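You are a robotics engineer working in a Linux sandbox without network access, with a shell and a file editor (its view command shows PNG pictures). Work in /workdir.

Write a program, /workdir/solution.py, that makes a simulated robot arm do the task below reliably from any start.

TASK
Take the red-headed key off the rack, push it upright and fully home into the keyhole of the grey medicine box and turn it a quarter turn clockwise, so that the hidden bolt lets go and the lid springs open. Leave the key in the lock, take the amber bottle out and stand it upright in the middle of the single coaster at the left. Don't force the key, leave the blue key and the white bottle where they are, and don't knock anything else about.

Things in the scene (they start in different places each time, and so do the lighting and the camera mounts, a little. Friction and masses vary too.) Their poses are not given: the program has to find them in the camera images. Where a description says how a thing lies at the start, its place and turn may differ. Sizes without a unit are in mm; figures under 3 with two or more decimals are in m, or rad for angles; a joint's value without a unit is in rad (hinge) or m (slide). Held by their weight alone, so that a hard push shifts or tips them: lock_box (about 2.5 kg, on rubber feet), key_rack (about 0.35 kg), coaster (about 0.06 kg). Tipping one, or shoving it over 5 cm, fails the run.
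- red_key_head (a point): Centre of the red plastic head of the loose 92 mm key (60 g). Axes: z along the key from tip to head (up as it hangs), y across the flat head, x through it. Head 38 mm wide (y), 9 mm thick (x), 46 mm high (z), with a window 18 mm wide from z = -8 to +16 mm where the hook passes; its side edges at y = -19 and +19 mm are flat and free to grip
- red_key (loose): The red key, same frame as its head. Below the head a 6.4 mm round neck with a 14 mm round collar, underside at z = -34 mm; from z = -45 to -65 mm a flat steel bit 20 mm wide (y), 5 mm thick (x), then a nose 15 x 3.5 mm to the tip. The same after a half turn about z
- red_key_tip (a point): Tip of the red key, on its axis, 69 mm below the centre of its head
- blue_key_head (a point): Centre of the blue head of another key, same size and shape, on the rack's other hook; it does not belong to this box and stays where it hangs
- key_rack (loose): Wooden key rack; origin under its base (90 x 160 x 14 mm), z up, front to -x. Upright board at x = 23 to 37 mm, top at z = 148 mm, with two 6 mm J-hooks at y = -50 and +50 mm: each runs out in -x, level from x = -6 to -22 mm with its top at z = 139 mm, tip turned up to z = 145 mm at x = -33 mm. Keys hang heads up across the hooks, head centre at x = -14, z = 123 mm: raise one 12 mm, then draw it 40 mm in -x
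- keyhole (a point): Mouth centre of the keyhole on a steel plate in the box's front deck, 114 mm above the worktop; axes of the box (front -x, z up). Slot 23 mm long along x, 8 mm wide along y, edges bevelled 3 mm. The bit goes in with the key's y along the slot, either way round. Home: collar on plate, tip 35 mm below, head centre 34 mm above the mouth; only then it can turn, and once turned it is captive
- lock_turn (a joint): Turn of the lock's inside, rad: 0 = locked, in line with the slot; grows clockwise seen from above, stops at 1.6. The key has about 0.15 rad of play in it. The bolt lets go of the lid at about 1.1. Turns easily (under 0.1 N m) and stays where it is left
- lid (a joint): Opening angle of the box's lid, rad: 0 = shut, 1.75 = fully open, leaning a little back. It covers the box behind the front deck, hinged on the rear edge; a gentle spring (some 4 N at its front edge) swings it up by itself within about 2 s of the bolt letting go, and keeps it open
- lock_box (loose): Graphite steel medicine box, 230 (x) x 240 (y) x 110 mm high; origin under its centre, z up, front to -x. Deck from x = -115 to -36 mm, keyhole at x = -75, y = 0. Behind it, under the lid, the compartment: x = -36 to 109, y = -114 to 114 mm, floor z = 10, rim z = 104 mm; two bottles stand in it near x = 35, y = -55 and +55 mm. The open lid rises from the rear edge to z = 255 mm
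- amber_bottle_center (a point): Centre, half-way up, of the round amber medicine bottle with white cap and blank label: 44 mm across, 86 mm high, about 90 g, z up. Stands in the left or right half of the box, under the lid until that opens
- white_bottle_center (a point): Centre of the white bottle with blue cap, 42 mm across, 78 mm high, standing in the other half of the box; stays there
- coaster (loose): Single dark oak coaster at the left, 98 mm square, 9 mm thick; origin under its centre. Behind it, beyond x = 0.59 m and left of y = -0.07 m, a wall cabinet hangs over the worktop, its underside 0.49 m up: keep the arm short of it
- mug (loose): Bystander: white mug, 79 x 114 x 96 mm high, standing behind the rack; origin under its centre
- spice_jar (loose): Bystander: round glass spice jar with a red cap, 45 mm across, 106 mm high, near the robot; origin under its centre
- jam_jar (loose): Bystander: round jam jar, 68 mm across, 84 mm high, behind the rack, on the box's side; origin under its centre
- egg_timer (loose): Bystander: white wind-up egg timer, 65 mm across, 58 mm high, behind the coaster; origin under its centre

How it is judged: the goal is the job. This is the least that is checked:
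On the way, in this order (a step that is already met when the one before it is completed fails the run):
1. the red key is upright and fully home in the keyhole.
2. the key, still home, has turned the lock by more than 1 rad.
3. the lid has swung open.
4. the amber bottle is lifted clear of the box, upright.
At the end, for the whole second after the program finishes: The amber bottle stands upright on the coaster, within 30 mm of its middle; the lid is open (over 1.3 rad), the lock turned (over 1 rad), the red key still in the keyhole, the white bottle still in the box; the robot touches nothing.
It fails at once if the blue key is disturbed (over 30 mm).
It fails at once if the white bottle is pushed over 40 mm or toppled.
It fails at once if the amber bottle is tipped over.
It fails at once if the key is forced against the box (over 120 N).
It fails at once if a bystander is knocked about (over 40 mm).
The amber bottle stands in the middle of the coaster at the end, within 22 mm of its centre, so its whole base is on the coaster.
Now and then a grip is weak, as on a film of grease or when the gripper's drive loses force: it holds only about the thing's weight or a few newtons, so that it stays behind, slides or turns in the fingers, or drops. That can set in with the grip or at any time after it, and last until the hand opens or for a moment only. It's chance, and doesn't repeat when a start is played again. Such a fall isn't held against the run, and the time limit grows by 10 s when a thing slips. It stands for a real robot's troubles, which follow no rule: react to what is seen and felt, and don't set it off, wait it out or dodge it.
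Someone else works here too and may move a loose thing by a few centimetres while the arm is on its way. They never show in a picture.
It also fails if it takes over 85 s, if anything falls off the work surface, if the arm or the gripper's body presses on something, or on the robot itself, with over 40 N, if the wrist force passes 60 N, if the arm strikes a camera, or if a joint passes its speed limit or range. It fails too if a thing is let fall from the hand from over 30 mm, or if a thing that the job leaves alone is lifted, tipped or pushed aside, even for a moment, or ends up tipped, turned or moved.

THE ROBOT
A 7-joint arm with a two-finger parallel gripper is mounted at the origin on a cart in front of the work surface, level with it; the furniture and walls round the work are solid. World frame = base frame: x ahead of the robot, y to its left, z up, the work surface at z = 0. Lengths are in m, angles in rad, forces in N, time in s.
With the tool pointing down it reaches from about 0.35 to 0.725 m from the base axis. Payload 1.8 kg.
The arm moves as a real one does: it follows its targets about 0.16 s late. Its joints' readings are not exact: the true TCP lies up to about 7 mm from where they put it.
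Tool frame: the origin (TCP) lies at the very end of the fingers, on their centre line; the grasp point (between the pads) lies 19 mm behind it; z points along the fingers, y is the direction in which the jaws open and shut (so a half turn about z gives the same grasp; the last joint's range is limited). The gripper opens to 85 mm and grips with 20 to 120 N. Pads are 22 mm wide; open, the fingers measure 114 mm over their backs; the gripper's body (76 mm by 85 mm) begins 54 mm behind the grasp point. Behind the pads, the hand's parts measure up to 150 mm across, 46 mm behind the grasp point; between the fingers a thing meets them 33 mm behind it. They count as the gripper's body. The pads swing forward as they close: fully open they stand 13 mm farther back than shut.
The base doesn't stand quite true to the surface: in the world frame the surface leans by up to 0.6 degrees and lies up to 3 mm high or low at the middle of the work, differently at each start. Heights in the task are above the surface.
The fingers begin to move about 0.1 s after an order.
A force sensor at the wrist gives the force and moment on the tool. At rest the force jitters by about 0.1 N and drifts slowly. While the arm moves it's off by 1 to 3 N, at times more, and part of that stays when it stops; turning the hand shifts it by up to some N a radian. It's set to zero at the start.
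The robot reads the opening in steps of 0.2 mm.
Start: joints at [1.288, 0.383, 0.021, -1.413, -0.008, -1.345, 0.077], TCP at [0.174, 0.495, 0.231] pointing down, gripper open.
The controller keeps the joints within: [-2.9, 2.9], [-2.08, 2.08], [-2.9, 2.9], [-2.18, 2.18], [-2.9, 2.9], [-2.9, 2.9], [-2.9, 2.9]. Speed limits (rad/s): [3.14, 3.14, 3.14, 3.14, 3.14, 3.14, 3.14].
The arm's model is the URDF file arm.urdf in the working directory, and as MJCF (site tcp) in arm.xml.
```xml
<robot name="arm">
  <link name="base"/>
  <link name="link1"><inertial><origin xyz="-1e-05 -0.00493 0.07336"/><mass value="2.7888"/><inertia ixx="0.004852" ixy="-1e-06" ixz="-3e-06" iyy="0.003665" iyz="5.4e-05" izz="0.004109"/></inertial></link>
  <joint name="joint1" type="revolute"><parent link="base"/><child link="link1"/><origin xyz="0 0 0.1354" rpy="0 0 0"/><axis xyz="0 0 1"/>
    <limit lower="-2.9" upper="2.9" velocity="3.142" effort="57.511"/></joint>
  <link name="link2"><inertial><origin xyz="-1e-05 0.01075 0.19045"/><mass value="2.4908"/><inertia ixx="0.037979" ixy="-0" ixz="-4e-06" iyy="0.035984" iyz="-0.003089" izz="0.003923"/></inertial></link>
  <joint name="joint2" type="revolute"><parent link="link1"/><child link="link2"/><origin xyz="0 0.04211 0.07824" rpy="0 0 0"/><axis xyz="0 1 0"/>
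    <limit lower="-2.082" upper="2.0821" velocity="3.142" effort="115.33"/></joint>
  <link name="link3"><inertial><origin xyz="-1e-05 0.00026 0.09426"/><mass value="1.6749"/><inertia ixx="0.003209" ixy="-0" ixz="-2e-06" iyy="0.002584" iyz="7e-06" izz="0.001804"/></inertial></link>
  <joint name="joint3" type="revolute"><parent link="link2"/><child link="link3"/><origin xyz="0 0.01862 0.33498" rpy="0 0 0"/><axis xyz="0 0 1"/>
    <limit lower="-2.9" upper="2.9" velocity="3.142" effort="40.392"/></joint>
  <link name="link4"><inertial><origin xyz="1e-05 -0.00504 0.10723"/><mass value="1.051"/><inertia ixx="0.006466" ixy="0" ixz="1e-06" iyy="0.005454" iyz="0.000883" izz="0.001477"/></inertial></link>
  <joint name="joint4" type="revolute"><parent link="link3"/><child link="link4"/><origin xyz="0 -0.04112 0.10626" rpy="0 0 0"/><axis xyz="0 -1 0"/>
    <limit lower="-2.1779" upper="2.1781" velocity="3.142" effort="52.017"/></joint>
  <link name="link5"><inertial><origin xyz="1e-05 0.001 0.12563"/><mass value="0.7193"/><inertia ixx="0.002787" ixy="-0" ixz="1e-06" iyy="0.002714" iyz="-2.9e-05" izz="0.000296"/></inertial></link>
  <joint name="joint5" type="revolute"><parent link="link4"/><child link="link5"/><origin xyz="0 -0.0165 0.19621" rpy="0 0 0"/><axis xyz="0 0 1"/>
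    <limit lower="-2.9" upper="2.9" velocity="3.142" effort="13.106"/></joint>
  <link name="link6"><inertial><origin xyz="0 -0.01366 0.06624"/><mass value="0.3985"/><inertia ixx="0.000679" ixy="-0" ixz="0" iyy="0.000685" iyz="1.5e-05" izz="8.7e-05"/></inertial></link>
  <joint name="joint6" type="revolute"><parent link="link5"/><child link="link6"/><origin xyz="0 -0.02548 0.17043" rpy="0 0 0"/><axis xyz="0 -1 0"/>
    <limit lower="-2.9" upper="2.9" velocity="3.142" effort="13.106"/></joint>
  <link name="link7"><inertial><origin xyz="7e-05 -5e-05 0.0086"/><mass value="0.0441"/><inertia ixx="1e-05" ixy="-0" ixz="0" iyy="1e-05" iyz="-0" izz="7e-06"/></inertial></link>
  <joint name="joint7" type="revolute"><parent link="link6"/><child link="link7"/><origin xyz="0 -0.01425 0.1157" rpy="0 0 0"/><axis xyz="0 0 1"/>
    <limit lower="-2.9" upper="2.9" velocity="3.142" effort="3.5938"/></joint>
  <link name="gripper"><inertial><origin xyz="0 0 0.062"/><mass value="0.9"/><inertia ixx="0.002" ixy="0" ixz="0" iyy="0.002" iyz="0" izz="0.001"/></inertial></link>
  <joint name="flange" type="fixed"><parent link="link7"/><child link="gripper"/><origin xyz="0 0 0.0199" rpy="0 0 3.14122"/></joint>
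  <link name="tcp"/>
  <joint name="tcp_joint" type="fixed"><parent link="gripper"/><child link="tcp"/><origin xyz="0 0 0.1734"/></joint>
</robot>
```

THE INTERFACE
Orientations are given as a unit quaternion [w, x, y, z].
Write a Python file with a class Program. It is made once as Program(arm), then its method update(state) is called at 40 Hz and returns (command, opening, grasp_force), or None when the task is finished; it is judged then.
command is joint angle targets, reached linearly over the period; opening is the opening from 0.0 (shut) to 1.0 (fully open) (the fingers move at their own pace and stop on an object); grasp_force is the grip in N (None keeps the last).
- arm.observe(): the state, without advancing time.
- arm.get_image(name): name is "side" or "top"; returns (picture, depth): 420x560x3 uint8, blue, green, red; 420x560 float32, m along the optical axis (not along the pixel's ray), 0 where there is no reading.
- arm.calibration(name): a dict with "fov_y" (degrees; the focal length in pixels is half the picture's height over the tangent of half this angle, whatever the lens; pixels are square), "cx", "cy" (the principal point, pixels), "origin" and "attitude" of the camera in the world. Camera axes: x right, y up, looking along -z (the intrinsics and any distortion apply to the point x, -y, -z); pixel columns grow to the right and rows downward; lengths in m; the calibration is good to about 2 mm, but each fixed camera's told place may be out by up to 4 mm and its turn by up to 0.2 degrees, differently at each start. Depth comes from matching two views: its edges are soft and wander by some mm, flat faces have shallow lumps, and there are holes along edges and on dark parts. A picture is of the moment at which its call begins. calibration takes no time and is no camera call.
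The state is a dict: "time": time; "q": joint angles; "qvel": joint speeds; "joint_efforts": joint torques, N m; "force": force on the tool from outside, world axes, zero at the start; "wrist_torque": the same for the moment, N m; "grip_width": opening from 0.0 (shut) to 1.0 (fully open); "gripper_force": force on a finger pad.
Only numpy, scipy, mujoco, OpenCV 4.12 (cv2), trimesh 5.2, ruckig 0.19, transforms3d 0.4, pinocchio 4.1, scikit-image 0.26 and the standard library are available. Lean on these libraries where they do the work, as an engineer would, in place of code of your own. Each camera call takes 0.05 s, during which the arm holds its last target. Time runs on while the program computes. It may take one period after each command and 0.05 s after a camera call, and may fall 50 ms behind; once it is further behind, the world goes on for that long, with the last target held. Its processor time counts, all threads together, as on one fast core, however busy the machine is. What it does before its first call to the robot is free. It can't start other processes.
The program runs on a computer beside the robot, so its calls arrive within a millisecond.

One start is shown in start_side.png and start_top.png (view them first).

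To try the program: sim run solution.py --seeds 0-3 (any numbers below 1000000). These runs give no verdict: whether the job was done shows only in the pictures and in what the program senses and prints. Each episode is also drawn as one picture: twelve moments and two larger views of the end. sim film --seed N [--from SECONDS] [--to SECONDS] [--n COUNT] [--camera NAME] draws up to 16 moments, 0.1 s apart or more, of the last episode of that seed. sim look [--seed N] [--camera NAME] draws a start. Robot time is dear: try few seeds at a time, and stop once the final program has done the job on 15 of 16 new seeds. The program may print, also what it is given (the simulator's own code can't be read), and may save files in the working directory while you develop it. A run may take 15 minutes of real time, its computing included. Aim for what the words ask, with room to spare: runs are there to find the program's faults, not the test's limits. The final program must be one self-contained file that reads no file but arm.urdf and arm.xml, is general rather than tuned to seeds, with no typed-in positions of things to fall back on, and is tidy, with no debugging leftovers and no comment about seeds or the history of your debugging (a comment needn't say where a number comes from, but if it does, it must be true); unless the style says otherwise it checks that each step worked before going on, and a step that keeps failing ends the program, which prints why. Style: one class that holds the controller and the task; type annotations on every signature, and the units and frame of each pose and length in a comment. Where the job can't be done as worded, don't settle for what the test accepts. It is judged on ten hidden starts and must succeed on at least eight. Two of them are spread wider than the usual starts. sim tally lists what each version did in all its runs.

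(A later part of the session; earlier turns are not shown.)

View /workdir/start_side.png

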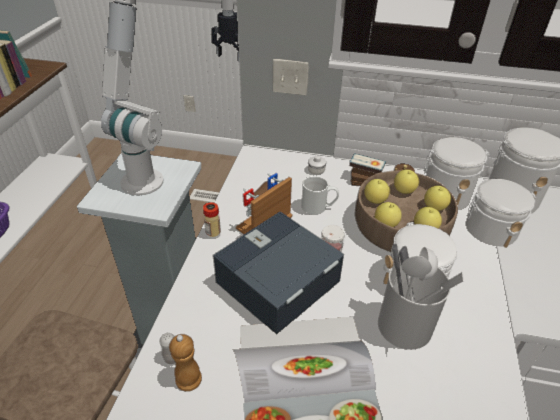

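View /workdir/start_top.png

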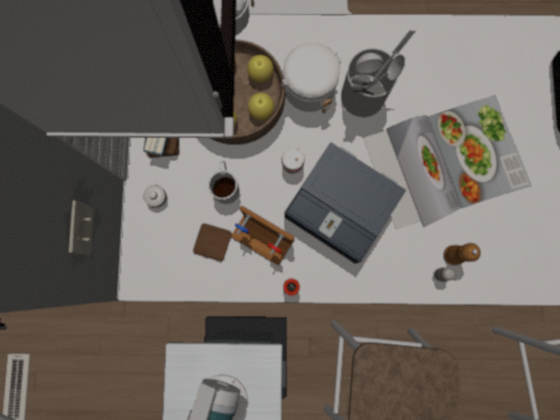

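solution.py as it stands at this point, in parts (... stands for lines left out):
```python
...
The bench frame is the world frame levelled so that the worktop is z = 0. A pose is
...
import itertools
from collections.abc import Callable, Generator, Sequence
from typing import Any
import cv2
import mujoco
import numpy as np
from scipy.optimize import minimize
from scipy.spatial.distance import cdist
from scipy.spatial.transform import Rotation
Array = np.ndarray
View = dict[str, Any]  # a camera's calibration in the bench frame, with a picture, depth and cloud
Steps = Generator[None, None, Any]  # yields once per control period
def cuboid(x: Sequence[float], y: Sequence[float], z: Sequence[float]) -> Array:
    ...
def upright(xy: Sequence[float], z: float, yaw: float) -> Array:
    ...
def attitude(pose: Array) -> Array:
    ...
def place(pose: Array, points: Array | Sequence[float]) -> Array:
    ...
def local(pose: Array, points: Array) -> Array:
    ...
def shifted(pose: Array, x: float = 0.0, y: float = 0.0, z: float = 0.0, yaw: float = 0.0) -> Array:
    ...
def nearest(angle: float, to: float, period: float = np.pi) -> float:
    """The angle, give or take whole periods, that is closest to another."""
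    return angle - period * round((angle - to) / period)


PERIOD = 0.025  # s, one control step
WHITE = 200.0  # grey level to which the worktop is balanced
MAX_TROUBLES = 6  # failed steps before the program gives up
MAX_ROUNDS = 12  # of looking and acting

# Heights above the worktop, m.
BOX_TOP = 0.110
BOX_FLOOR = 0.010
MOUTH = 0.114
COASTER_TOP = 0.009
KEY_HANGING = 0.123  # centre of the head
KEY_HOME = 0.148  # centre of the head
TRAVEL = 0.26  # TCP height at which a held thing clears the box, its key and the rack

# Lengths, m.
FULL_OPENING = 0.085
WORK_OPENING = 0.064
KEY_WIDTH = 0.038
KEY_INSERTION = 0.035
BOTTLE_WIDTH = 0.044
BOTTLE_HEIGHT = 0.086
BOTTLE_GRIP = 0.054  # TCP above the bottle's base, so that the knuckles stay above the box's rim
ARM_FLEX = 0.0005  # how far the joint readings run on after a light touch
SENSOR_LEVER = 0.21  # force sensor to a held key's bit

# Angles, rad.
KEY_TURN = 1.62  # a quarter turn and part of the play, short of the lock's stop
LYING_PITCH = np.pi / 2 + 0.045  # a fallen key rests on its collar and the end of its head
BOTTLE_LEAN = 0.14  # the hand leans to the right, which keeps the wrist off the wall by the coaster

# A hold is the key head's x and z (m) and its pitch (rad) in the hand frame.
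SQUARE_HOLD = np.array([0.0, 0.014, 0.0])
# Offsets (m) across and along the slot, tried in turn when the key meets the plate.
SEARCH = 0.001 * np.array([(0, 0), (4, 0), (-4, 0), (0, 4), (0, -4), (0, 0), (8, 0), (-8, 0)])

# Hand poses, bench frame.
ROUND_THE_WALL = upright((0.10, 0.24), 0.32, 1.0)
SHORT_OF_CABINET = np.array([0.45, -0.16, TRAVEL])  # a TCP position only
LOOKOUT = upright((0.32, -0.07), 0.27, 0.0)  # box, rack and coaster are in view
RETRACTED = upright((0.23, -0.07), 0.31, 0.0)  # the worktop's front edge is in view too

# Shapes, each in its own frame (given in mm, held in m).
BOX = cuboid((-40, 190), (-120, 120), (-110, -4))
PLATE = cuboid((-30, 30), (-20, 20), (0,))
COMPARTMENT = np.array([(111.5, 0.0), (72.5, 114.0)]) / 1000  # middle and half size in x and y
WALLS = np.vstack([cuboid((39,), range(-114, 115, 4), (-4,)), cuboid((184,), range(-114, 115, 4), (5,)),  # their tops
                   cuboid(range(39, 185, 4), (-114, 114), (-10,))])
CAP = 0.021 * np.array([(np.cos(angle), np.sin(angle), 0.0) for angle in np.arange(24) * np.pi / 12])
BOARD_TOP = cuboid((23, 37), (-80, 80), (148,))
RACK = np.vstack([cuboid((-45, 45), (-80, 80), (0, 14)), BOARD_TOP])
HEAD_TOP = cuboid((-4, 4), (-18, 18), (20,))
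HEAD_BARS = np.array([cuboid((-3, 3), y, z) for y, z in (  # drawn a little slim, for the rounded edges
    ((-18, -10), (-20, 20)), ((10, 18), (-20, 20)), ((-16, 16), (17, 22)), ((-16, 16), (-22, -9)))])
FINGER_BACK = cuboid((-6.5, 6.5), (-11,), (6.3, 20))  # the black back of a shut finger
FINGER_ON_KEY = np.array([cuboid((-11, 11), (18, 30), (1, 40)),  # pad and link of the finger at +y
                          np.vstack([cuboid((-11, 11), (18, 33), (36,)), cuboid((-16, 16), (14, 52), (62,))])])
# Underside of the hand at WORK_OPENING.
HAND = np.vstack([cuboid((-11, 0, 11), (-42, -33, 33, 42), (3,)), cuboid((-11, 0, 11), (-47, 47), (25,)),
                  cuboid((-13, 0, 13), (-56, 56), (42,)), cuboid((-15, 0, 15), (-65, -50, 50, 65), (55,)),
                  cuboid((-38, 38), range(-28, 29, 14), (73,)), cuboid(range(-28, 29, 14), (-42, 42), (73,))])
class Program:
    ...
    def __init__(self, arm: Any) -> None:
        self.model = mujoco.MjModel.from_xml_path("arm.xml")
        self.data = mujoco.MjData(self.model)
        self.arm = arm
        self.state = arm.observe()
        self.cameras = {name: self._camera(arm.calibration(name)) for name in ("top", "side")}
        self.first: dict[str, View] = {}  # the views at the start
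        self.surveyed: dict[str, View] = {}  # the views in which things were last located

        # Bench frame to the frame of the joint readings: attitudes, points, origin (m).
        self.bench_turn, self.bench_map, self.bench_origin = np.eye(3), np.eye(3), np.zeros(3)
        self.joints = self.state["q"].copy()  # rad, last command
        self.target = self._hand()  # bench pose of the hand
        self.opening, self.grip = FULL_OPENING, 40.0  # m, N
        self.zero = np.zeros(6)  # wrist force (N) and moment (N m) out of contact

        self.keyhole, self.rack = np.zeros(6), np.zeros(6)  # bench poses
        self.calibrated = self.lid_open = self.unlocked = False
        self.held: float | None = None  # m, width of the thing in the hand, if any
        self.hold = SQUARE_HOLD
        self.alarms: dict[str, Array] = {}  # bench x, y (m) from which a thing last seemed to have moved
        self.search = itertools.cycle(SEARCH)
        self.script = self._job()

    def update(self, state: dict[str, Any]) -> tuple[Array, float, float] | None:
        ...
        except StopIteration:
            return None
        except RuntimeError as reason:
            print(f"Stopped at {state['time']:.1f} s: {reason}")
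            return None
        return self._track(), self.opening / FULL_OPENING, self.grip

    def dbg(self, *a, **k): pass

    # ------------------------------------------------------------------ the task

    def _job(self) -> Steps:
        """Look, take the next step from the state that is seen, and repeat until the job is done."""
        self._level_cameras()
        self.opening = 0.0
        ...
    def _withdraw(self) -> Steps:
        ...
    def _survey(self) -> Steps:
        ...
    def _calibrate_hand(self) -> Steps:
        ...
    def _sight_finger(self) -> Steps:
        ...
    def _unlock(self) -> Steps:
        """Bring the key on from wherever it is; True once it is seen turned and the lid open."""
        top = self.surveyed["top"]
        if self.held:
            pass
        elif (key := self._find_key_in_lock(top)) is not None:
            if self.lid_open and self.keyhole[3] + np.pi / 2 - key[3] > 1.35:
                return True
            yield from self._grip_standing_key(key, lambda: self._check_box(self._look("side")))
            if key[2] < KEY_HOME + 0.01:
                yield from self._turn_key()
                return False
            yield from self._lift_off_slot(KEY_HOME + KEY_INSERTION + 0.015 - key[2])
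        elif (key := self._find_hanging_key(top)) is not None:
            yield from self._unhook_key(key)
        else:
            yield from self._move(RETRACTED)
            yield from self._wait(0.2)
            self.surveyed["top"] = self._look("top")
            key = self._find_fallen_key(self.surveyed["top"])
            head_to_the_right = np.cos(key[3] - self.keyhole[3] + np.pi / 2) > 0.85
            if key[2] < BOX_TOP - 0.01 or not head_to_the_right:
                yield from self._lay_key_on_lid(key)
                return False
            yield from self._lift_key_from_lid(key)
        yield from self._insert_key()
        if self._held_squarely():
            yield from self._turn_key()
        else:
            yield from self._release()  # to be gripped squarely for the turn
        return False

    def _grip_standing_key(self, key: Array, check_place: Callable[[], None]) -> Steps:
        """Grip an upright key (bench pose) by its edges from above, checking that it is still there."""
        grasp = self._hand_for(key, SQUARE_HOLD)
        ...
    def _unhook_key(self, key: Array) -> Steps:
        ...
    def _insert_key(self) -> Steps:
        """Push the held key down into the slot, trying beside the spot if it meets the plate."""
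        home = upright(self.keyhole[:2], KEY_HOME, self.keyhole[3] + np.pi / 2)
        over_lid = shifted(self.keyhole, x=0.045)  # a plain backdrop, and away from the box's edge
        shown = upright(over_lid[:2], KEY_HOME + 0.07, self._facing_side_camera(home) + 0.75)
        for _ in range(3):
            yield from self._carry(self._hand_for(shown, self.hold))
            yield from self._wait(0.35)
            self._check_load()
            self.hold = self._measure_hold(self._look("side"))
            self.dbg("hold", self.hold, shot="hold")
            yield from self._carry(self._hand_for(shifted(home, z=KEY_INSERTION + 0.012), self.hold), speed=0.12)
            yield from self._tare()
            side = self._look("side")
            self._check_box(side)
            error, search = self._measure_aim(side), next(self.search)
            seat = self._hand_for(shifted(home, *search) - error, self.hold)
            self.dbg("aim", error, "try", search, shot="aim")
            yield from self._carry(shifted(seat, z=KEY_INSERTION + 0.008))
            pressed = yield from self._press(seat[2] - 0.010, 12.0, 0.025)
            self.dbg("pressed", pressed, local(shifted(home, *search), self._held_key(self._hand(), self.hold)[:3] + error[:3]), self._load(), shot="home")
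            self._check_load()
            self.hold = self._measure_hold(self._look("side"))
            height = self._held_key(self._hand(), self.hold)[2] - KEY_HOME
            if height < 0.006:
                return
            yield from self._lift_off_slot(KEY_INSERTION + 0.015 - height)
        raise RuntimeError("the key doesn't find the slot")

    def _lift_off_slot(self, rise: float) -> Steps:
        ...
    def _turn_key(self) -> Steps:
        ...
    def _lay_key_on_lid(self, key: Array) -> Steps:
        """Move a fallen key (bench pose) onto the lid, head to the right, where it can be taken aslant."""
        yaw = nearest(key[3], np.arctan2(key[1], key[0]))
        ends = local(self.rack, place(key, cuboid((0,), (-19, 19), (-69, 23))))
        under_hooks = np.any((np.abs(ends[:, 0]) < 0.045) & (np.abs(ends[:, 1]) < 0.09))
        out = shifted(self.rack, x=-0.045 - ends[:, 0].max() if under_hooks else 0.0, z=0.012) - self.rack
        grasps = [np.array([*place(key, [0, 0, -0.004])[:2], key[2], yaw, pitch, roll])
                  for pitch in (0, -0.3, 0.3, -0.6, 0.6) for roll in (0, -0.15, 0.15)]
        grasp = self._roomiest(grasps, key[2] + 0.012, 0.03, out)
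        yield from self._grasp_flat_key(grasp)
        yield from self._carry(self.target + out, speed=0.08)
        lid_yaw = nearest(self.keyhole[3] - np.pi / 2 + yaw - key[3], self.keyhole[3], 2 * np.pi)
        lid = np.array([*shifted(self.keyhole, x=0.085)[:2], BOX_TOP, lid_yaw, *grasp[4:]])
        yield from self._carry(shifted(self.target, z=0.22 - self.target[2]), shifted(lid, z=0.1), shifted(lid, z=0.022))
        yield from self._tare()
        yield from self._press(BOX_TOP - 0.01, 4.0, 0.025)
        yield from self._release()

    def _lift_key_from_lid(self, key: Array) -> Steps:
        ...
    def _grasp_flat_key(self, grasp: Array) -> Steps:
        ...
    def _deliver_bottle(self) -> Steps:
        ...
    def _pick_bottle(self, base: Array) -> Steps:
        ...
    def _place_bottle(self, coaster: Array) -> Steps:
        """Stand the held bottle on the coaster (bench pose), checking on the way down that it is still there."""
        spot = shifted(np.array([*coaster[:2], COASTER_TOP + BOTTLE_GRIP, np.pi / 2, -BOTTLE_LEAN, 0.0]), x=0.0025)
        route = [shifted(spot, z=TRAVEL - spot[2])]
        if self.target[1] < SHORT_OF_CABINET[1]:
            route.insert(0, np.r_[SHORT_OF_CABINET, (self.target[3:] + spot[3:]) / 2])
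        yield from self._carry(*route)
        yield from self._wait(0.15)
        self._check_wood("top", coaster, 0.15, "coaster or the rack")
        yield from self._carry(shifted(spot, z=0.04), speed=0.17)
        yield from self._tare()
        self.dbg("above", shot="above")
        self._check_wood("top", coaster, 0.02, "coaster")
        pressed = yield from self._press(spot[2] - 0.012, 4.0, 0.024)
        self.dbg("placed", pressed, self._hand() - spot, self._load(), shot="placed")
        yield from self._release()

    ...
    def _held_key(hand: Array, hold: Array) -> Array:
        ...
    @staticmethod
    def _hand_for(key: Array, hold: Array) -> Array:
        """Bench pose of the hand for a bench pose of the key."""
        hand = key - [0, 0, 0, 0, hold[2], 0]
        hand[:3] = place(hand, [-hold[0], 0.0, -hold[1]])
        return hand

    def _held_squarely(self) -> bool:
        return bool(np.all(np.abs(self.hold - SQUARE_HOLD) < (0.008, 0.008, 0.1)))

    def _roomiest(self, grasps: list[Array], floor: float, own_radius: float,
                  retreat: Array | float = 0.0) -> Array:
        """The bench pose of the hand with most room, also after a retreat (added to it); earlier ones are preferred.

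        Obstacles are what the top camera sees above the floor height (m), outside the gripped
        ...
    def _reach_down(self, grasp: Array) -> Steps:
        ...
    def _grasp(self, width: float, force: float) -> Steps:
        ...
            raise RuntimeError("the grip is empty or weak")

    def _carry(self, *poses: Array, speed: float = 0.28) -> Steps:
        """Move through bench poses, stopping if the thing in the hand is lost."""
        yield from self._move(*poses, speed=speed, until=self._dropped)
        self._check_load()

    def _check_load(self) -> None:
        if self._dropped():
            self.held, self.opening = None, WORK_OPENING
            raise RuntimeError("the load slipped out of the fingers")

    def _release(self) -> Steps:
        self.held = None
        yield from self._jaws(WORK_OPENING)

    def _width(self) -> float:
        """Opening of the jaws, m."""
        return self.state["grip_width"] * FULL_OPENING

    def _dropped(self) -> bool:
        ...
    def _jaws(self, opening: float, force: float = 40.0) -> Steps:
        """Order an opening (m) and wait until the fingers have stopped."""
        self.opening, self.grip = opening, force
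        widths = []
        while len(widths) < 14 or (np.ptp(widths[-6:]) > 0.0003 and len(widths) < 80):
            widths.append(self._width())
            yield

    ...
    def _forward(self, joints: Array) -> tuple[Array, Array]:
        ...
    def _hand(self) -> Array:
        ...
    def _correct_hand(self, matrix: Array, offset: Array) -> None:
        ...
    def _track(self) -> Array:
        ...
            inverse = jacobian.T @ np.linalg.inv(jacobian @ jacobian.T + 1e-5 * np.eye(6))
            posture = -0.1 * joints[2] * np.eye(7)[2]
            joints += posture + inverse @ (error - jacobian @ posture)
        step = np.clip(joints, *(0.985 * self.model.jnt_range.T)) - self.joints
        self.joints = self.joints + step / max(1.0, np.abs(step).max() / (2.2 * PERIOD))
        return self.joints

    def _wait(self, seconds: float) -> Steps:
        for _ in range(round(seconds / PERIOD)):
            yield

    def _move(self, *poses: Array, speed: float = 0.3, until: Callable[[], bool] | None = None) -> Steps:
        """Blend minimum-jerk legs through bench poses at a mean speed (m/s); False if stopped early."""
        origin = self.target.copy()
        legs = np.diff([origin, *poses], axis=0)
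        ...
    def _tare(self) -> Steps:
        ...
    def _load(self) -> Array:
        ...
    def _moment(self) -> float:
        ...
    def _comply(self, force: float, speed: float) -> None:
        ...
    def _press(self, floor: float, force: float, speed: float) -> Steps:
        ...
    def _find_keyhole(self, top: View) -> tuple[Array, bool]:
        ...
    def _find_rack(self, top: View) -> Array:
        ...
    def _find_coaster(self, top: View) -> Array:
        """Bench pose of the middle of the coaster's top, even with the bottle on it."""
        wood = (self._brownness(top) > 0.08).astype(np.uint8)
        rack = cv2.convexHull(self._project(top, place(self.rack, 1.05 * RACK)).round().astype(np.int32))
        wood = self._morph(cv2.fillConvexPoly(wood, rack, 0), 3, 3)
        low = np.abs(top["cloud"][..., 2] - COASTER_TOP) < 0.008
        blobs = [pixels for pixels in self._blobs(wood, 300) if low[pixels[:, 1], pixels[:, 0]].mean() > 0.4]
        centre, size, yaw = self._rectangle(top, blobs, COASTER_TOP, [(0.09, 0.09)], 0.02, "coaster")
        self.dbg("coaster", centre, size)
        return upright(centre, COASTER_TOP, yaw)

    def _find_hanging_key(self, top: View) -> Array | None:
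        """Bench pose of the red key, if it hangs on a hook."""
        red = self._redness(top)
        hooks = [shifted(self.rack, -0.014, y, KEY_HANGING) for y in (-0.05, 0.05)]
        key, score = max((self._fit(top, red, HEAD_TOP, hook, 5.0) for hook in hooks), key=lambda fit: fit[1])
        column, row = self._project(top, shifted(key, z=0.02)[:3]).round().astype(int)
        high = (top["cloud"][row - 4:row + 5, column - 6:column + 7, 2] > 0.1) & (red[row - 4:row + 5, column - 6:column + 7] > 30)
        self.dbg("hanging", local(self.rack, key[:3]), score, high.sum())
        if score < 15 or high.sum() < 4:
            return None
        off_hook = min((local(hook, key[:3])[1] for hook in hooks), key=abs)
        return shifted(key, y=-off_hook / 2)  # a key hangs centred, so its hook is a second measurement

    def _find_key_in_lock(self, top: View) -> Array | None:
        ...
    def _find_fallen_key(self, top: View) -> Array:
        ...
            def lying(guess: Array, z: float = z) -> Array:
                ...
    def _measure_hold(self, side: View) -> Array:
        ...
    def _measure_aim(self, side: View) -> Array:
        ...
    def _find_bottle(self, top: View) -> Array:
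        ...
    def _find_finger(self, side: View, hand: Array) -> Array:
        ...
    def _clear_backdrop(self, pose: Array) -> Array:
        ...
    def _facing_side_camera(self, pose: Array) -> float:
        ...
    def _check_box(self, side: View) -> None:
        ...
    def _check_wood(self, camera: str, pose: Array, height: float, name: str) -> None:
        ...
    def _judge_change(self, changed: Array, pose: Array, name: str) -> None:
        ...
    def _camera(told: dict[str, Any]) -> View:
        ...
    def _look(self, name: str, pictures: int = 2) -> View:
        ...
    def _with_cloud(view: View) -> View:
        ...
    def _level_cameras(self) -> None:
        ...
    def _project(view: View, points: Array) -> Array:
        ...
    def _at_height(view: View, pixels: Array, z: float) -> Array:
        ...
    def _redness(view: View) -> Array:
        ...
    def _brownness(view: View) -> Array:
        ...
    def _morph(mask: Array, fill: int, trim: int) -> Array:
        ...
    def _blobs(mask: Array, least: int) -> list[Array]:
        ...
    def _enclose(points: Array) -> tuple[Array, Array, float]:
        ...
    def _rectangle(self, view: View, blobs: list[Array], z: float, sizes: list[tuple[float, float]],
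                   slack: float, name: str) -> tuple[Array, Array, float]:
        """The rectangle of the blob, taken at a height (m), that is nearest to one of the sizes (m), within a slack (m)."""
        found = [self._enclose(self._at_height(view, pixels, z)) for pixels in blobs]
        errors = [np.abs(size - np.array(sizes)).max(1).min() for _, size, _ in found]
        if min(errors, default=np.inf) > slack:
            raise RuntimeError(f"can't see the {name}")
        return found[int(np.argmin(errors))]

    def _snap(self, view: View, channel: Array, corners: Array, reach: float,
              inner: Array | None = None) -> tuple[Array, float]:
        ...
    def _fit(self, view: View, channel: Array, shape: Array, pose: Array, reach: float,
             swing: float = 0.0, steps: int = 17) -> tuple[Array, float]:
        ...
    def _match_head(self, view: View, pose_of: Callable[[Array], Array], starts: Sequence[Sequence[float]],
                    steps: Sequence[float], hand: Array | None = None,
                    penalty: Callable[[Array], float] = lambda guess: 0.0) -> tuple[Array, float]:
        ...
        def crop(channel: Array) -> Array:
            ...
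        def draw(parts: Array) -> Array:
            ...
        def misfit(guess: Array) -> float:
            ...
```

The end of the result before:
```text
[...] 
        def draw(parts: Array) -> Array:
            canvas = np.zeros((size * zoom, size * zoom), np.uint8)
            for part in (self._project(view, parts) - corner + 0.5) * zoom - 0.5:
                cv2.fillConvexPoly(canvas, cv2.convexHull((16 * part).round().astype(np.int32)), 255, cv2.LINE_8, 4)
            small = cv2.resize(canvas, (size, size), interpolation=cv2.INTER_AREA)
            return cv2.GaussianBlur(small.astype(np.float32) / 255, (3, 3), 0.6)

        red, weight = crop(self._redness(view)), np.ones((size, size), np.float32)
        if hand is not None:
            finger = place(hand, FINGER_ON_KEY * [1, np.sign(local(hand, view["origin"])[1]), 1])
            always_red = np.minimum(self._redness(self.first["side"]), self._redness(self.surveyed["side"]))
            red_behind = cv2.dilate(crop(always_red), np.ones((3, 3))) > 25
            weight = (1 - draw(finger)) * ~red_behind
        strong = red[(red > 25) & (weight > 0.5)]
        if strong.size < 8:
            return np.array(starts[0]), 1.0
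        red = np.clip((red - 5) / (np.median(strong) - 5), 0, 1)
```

```bash
cd /workdir && sed -n 744,764p solution.py; echo ......; sed -n 995,1010p solution.py; cat ed.py; which pyflakes ruff flake8
```

```text

    def _measure_aim(self, side: View) -> Array:
        """The held key's seen bench pose less its believed one, in x, y and roll."""
        hand = self._hand()
        key = self._held_key(hand, self.hold)
        spread = np.eye(6)[[0, 1, 5]]
        error, misfit = self._match_head(side, lambda guess: key + guess @ spread, [(0.0, 0.0, 0.0)],
                                         (0.002, 0.002, 0.03), hand, lambda guess: 0.4 * abs(guess[2]))
        self.dbg("aim misfit", misfit)
        if misfit > 0.4 or np.hypot(*error[:2]) > 0.012:
            raise RuntimeError("the key isn't seen where the fingers should hold it")
        return error @ spread

    def _find_bottle(self, top: View) -> Array:
        """Bench point of the base of the standing amber bottle, found by its white cap."""
        image, cloud = top["image"], top["cloud"]
        inside = (np.abs(local(self.keyhole, cloud)[..., :2] - COMPARTMENT[0]) < COMPARTMENT[1] - 0.008).all(2)
        new = inside | (cloud[..., 2] - self.first["top"]["cloud"][..., 2] > 0.05)
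        white = (image.min(2) > 0.72 * image.max(2)) & (image.min(2) > 0.45 * WHITE)
        for support in (BOX_FLOOR, 0.0, BOX_TOP):  # the coaster is as high as the box's floor
            z = support + BOTTLE_HEIGHT
......
            red_behind = cv2.dilate(crop(always_red), np.ones((3, 3))) > 25
            weight = (1 - draw(finger)) * ~red_behind
        strong = red[(red > 25) & (weight > 0.5)]
        if strong.size < 8:
            return np.array(starts[0]), 1.0
        red = np.clip((red - 5) / (np.median(strong) - 5), 0, 1)

        def misfit(guess: Array) -> float:
            drawn = draw(place(pose_of(guess), HEAD_BARS))
            return float((weight * (drawn - red) ** 2).sum() / (weight * red).sum()) + penalty(guess)

        start = min(np.array(starts), key=misfit)
        result = minimize(misfit, start, method="Nelder-Mead", options={
            "initial_simplex": start + np.vstack([np.zeros(3), np.diag(steps)]), "maxfev": 110})
        return result.x, float(result.fun)
import re
s=open('solution.py').read()
def rep(a,b):
    global s
    assert s.count(a)==1,(s.count(a),a); s=s.replace(a,b)
def func(name,new):
    global s
    m=re.search(r'    def %s\(.*?(?=\n    (?:def |@static|# ---)|\Z)'%name,s,re.S); assert m,name
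    s=s[:m.start()]+new.strip('\n')+'\n'+s[m.end():] if new else s[:m.start()]+s[m.end()+1:]
def save(): open('solution.py','w').write(s)
/bin/pyflakes
which: no ruff in (/usr/local/sbin:/usr/local/bin:/usr/sbin:/usr/bin:/sbin:/bin)
which: no flake8 in (/usr/local/sbin:/usr/local/bin:/usr/sbin:/usr/bin:/sbin:/bin)
```

```bash
cd /workdir && cat > strip.py <<'EOF'
import re
t=open('solution_dbg.py').read()
t=t.replace("    def dbg(self, *a, **k): pass\n\n","")
t="".join(l for l in t.splitlines(True) if "self.dbg(" not in l and "self.fs = " not in l)
open('solution.py','w').write(t)
import ed
from ed import rep,save
rep("            pressed = yield from self._press(seat[2] - 0.010, 12.0, 0.025)\n","            yield from self._press(seat[2] - 0.010, 12.0, 0.025)\n")
rep("""        pressed = yield from self._press(spot[2] - 0.012, 4.0, 0.024)
""","""        yield from self._press(spot[2] - 0.012, 4.0, 0.024)  # a weak grip slides instead; the next look tells
        self._check_load()
""")
rep("centre, size, yaw = self._rectangle(top, blobs, COASTER_TOP","centre, _, yaw = self._rectangle(top, blobs, COASTER_TOP")
rep('''        top = self.surveyed["top"]
        if self.held:
            pass
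        elif (key := self._find_key_in_lock(top)) is not None:
            if self.lid_open and self.keyhole[3] + np.pi / 2 - key[3] > 1.35:
                return True
            yield from self._grip_standing_key(key, lambda: self._check_box(self._look("side")))
            if key[2] < KEY_HOME + 0.01:
                yield from self._turn_key()
                return False
            yield from self._lift_off_slot(KEY_HOME + KEY_INSERTION + 0.015 - key[2])
        elif (key := self._find_hanging_key(top)) is not None:
            yield from self._unhook_key(key)
        else:
            yield from self._move(RETRACTED)
            yield from self._wait(0.2)
            self.surveyed["top"] = self._look("top")
            key = self._find_fallen_key(self.surveyed["top"])
            head_to_the_right = np.cos(key[3] - self.keyhole[3] + np.pi / 2) > 0.85
            if key[2] < BOX_TOP - 0.01 or not head_to_the_right:
                yield from self._lay_key_on_lid(key)
                return False
            yield from self._lift_key_from_lid(key)
        yield from self._insert_key()
        if self._held_squarely():
            yield from self._turn_key()
        else:
            yield from self._release()  # to be gripped squarely for the turn
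        return False
''','''        top = self.surveyed["top"]
        if not self.held and (key := self._find_key_in_lock(top)) is not None:
            if self.lid_open and self.keyhole[3] + np.pi / 2 - key[3] > 1.35:
                return True
            yield from self._grip_standing_key(key, lambda: self._check_box(self._look("side")))
            if key[2] < KEY_HOME + 0.01:
                yield from self._turn_key()
                return False
            yield from self._lift_off_slot(KEY_HOME + KEY_INSERTION + 0.015 - key[2])
        elif not self.held and (key := self._find_hanging_key(top)) is not None:
            yield from self._unhook_key(key)
        elif not self.held:
            yield from self._recover_fallen_key()
        if self.held:
            yield from self._insert_key()
            if self._held_squarely():
                yield from self._turn_key()
            else:
                yield from self._release()  # to be gripped squarely for the turn
        return False

    def _recover_fallen_key(self) -> Steps:
        """Take up a fallen key if it lies suitably on the lid; otherwise lay it there first."""
        yield from self._move(RETRACTED)
        yield from self._wait(0.2)
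        self.surveyed["top"] = self._look("top")
        key = self._find_fallen_key(self.surveyed["top"])
        head_to_the_right = np.cos(key[3] - self.keyhole[3] + np.pi / 2) > 0.85
        if key[2] > BOX_TOP - 0.01 and head_to_the_right:
            yield from self._lift_key_from_lid(key)
        else:
            yield from self._lay_key_on_lid(key)
''')
rep('''        high = (top["cloud"][row - 4:row + 5, column - 6:column + 7, 2] > 0.1) & (red[row - 4:row + 5, column - 6:column + 7] > 30)
''','''        patch = np.s_[row - 4:row + 5, column - 6:column + 7]
        high = (top["cloud"][patch][..., 2] > 0.1) & (red[patch] > 30)
''')
rep('''        yield from self._carry(shifted(self.target, z=0.22 - self.target[2]), shifted(lid, z=0.1), shifted(lid, z=0.022))
''','''        raised = shifted(self.target, z=0.22 - self.target[2])
        yield from self._carry(raised, shifted(lid, z=0.1), shifted(lid, z=0.022))
''')
rep('"""The rectangle of the blob, taken at a height (m), that is nearest to one of the sizes (m), within a slack (m)."""','"""Of the blobs\' rectangles at a height, the nearest to one of the sizes, within a slack (all in m)."""')
rep('''WALLS = np.vstack([cuboid((39,), range(-114, 115, 4), (-4,)), cuboid((184,), range(-114, 115, 4), (5,)),  # their tops
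                   cuboid(range(39, 185, 4), (-114, 114), (-10,))])
''','''WALLS = np.vstack([cuboid((39,), range(-114, 115, 4), (-4,)),  # the compartment's rim: front, rear, sides
                   cuboid((184,), range(-114, 115, 4), (5,)), cuboid(range(39, 185, 4), (-114, 114), (-10,))])
''')
rep('''        """Move through bench poses, stopping if the thing in the hand is lost."""''','''        """Move through bench poses at a mean speed (m/s), stopping if the thing in the hand is lost."""''')
rep('''    def _held_squarely(self) -> bool:
''','''    def _held_squarely(self) -> bool:
        """Whether the key is near enough in line with the fingers to be turned."""
''')
rep('''    def _check_load(self) -> None:
''','''    def _check_load(self) -> None:
        """Fail if the thing in the hand is lost."""
''')
rep('''    def _release(self) -> Steps:
''','''    def _release(self) -> Steps:
        """Let go."""
''')
rep('''    def _wait(self, seconds: float) -> Steps:
''','''    def _wait(self, seconds: float) -> Steps:
        """Hold the target."""
''')
rep('''        """Order an opening (m) and wait''','''        """Order an opening (m) and a grip (N) and wait''')
rep('''FINGER_BACK = cuboid''','''FINGER_BACK = cuboid''')
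rep('''        self.joints = self.state["q"].copy()  # rad''','''        self.joints = self.state["q"].copy()  # rad''')
save()
EOF
python strip.py; pyflakes solution.py; awk 'length>120{print FILENAME": "FNR}' solution.py; grep -n -i "dbg\|seed\|debug" solution.py; python - <<'EOF'
import ast
for n in ast.walk(ast.parse(open('/workdir/solution.py').read())):
    if isinstance(n,ast.FunctionDef):
        if n.returns is None or any(a.annotation is None and a.arg!='self' for a in n.args.args): print('unannotated',n.name)
EOF
wc -l solution.py; sim run solution.py --seeds 100-103
```

```text
988 solution.py
seed 100: ran (42.97 s, 0.17 s of it while the program computed)
  peaks (forces smoothed over 0.04 s; joint_speed as a share of its limit): {'wrist_N': 21.32, 'joint_speed': 0.71}
  printed:
    Done at 41.4 s: the box is open and the bottle is on the coaster
seed 101: ran (42.91 s, 0.21 s of it while the program computed)
  peaks (forces smoothed over 0.04 s; joint_speed as a share of its limit): {'wrist_N': 20.8, 'joint_speed': 0.65}
  printed:
    Done at 41.3 s: the box is open and the bottle is on the coaster
seed 102: ran (48.08 s, 0.15 s of it while the program computed)
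  peaks (forces smoothed over 0.04 s; joint_speed as a share of its limit): {'wrist_N': 21.39, 'joint_speed': 0.71}; upsets: ['coaster was moved 26 mm at 35.6 s']
  printed:
    36.6 s: the coaster seems to have been moved
    Done at 46.5 s: the box is open and the bottle is on the coaster
seed 103: ran (43.11 s, 0.26 s of it while the program computed)
  peaks (forces smoothed over 0.04 s; joint_speed as a share of its limit): {'wrist_N': 15.42, 'joint_speed': 0.71}; upsets: ['coaster was moved 18 mm at 11.0 s']
  printed:
    Done at 41.5 s: the box is open and the bottle is on the coaster
seed 100 drawn, picture: /workdir/pics/film_63_100.png
seed 101 drawn, picture: /workdir/pics/film_63_101.png
seed 102 drawn, picture: /workdir/pics/film_63_102.png
seed 103 drawn, picture: /workdir/pics/film_63_103.png
4 run
```

View /workdir/pics/film_63_100.png

View /workdir/pics/film_63_102.png

View /workdir/pics/film_63_101.png

View /workdir/pics/film_63_103.png

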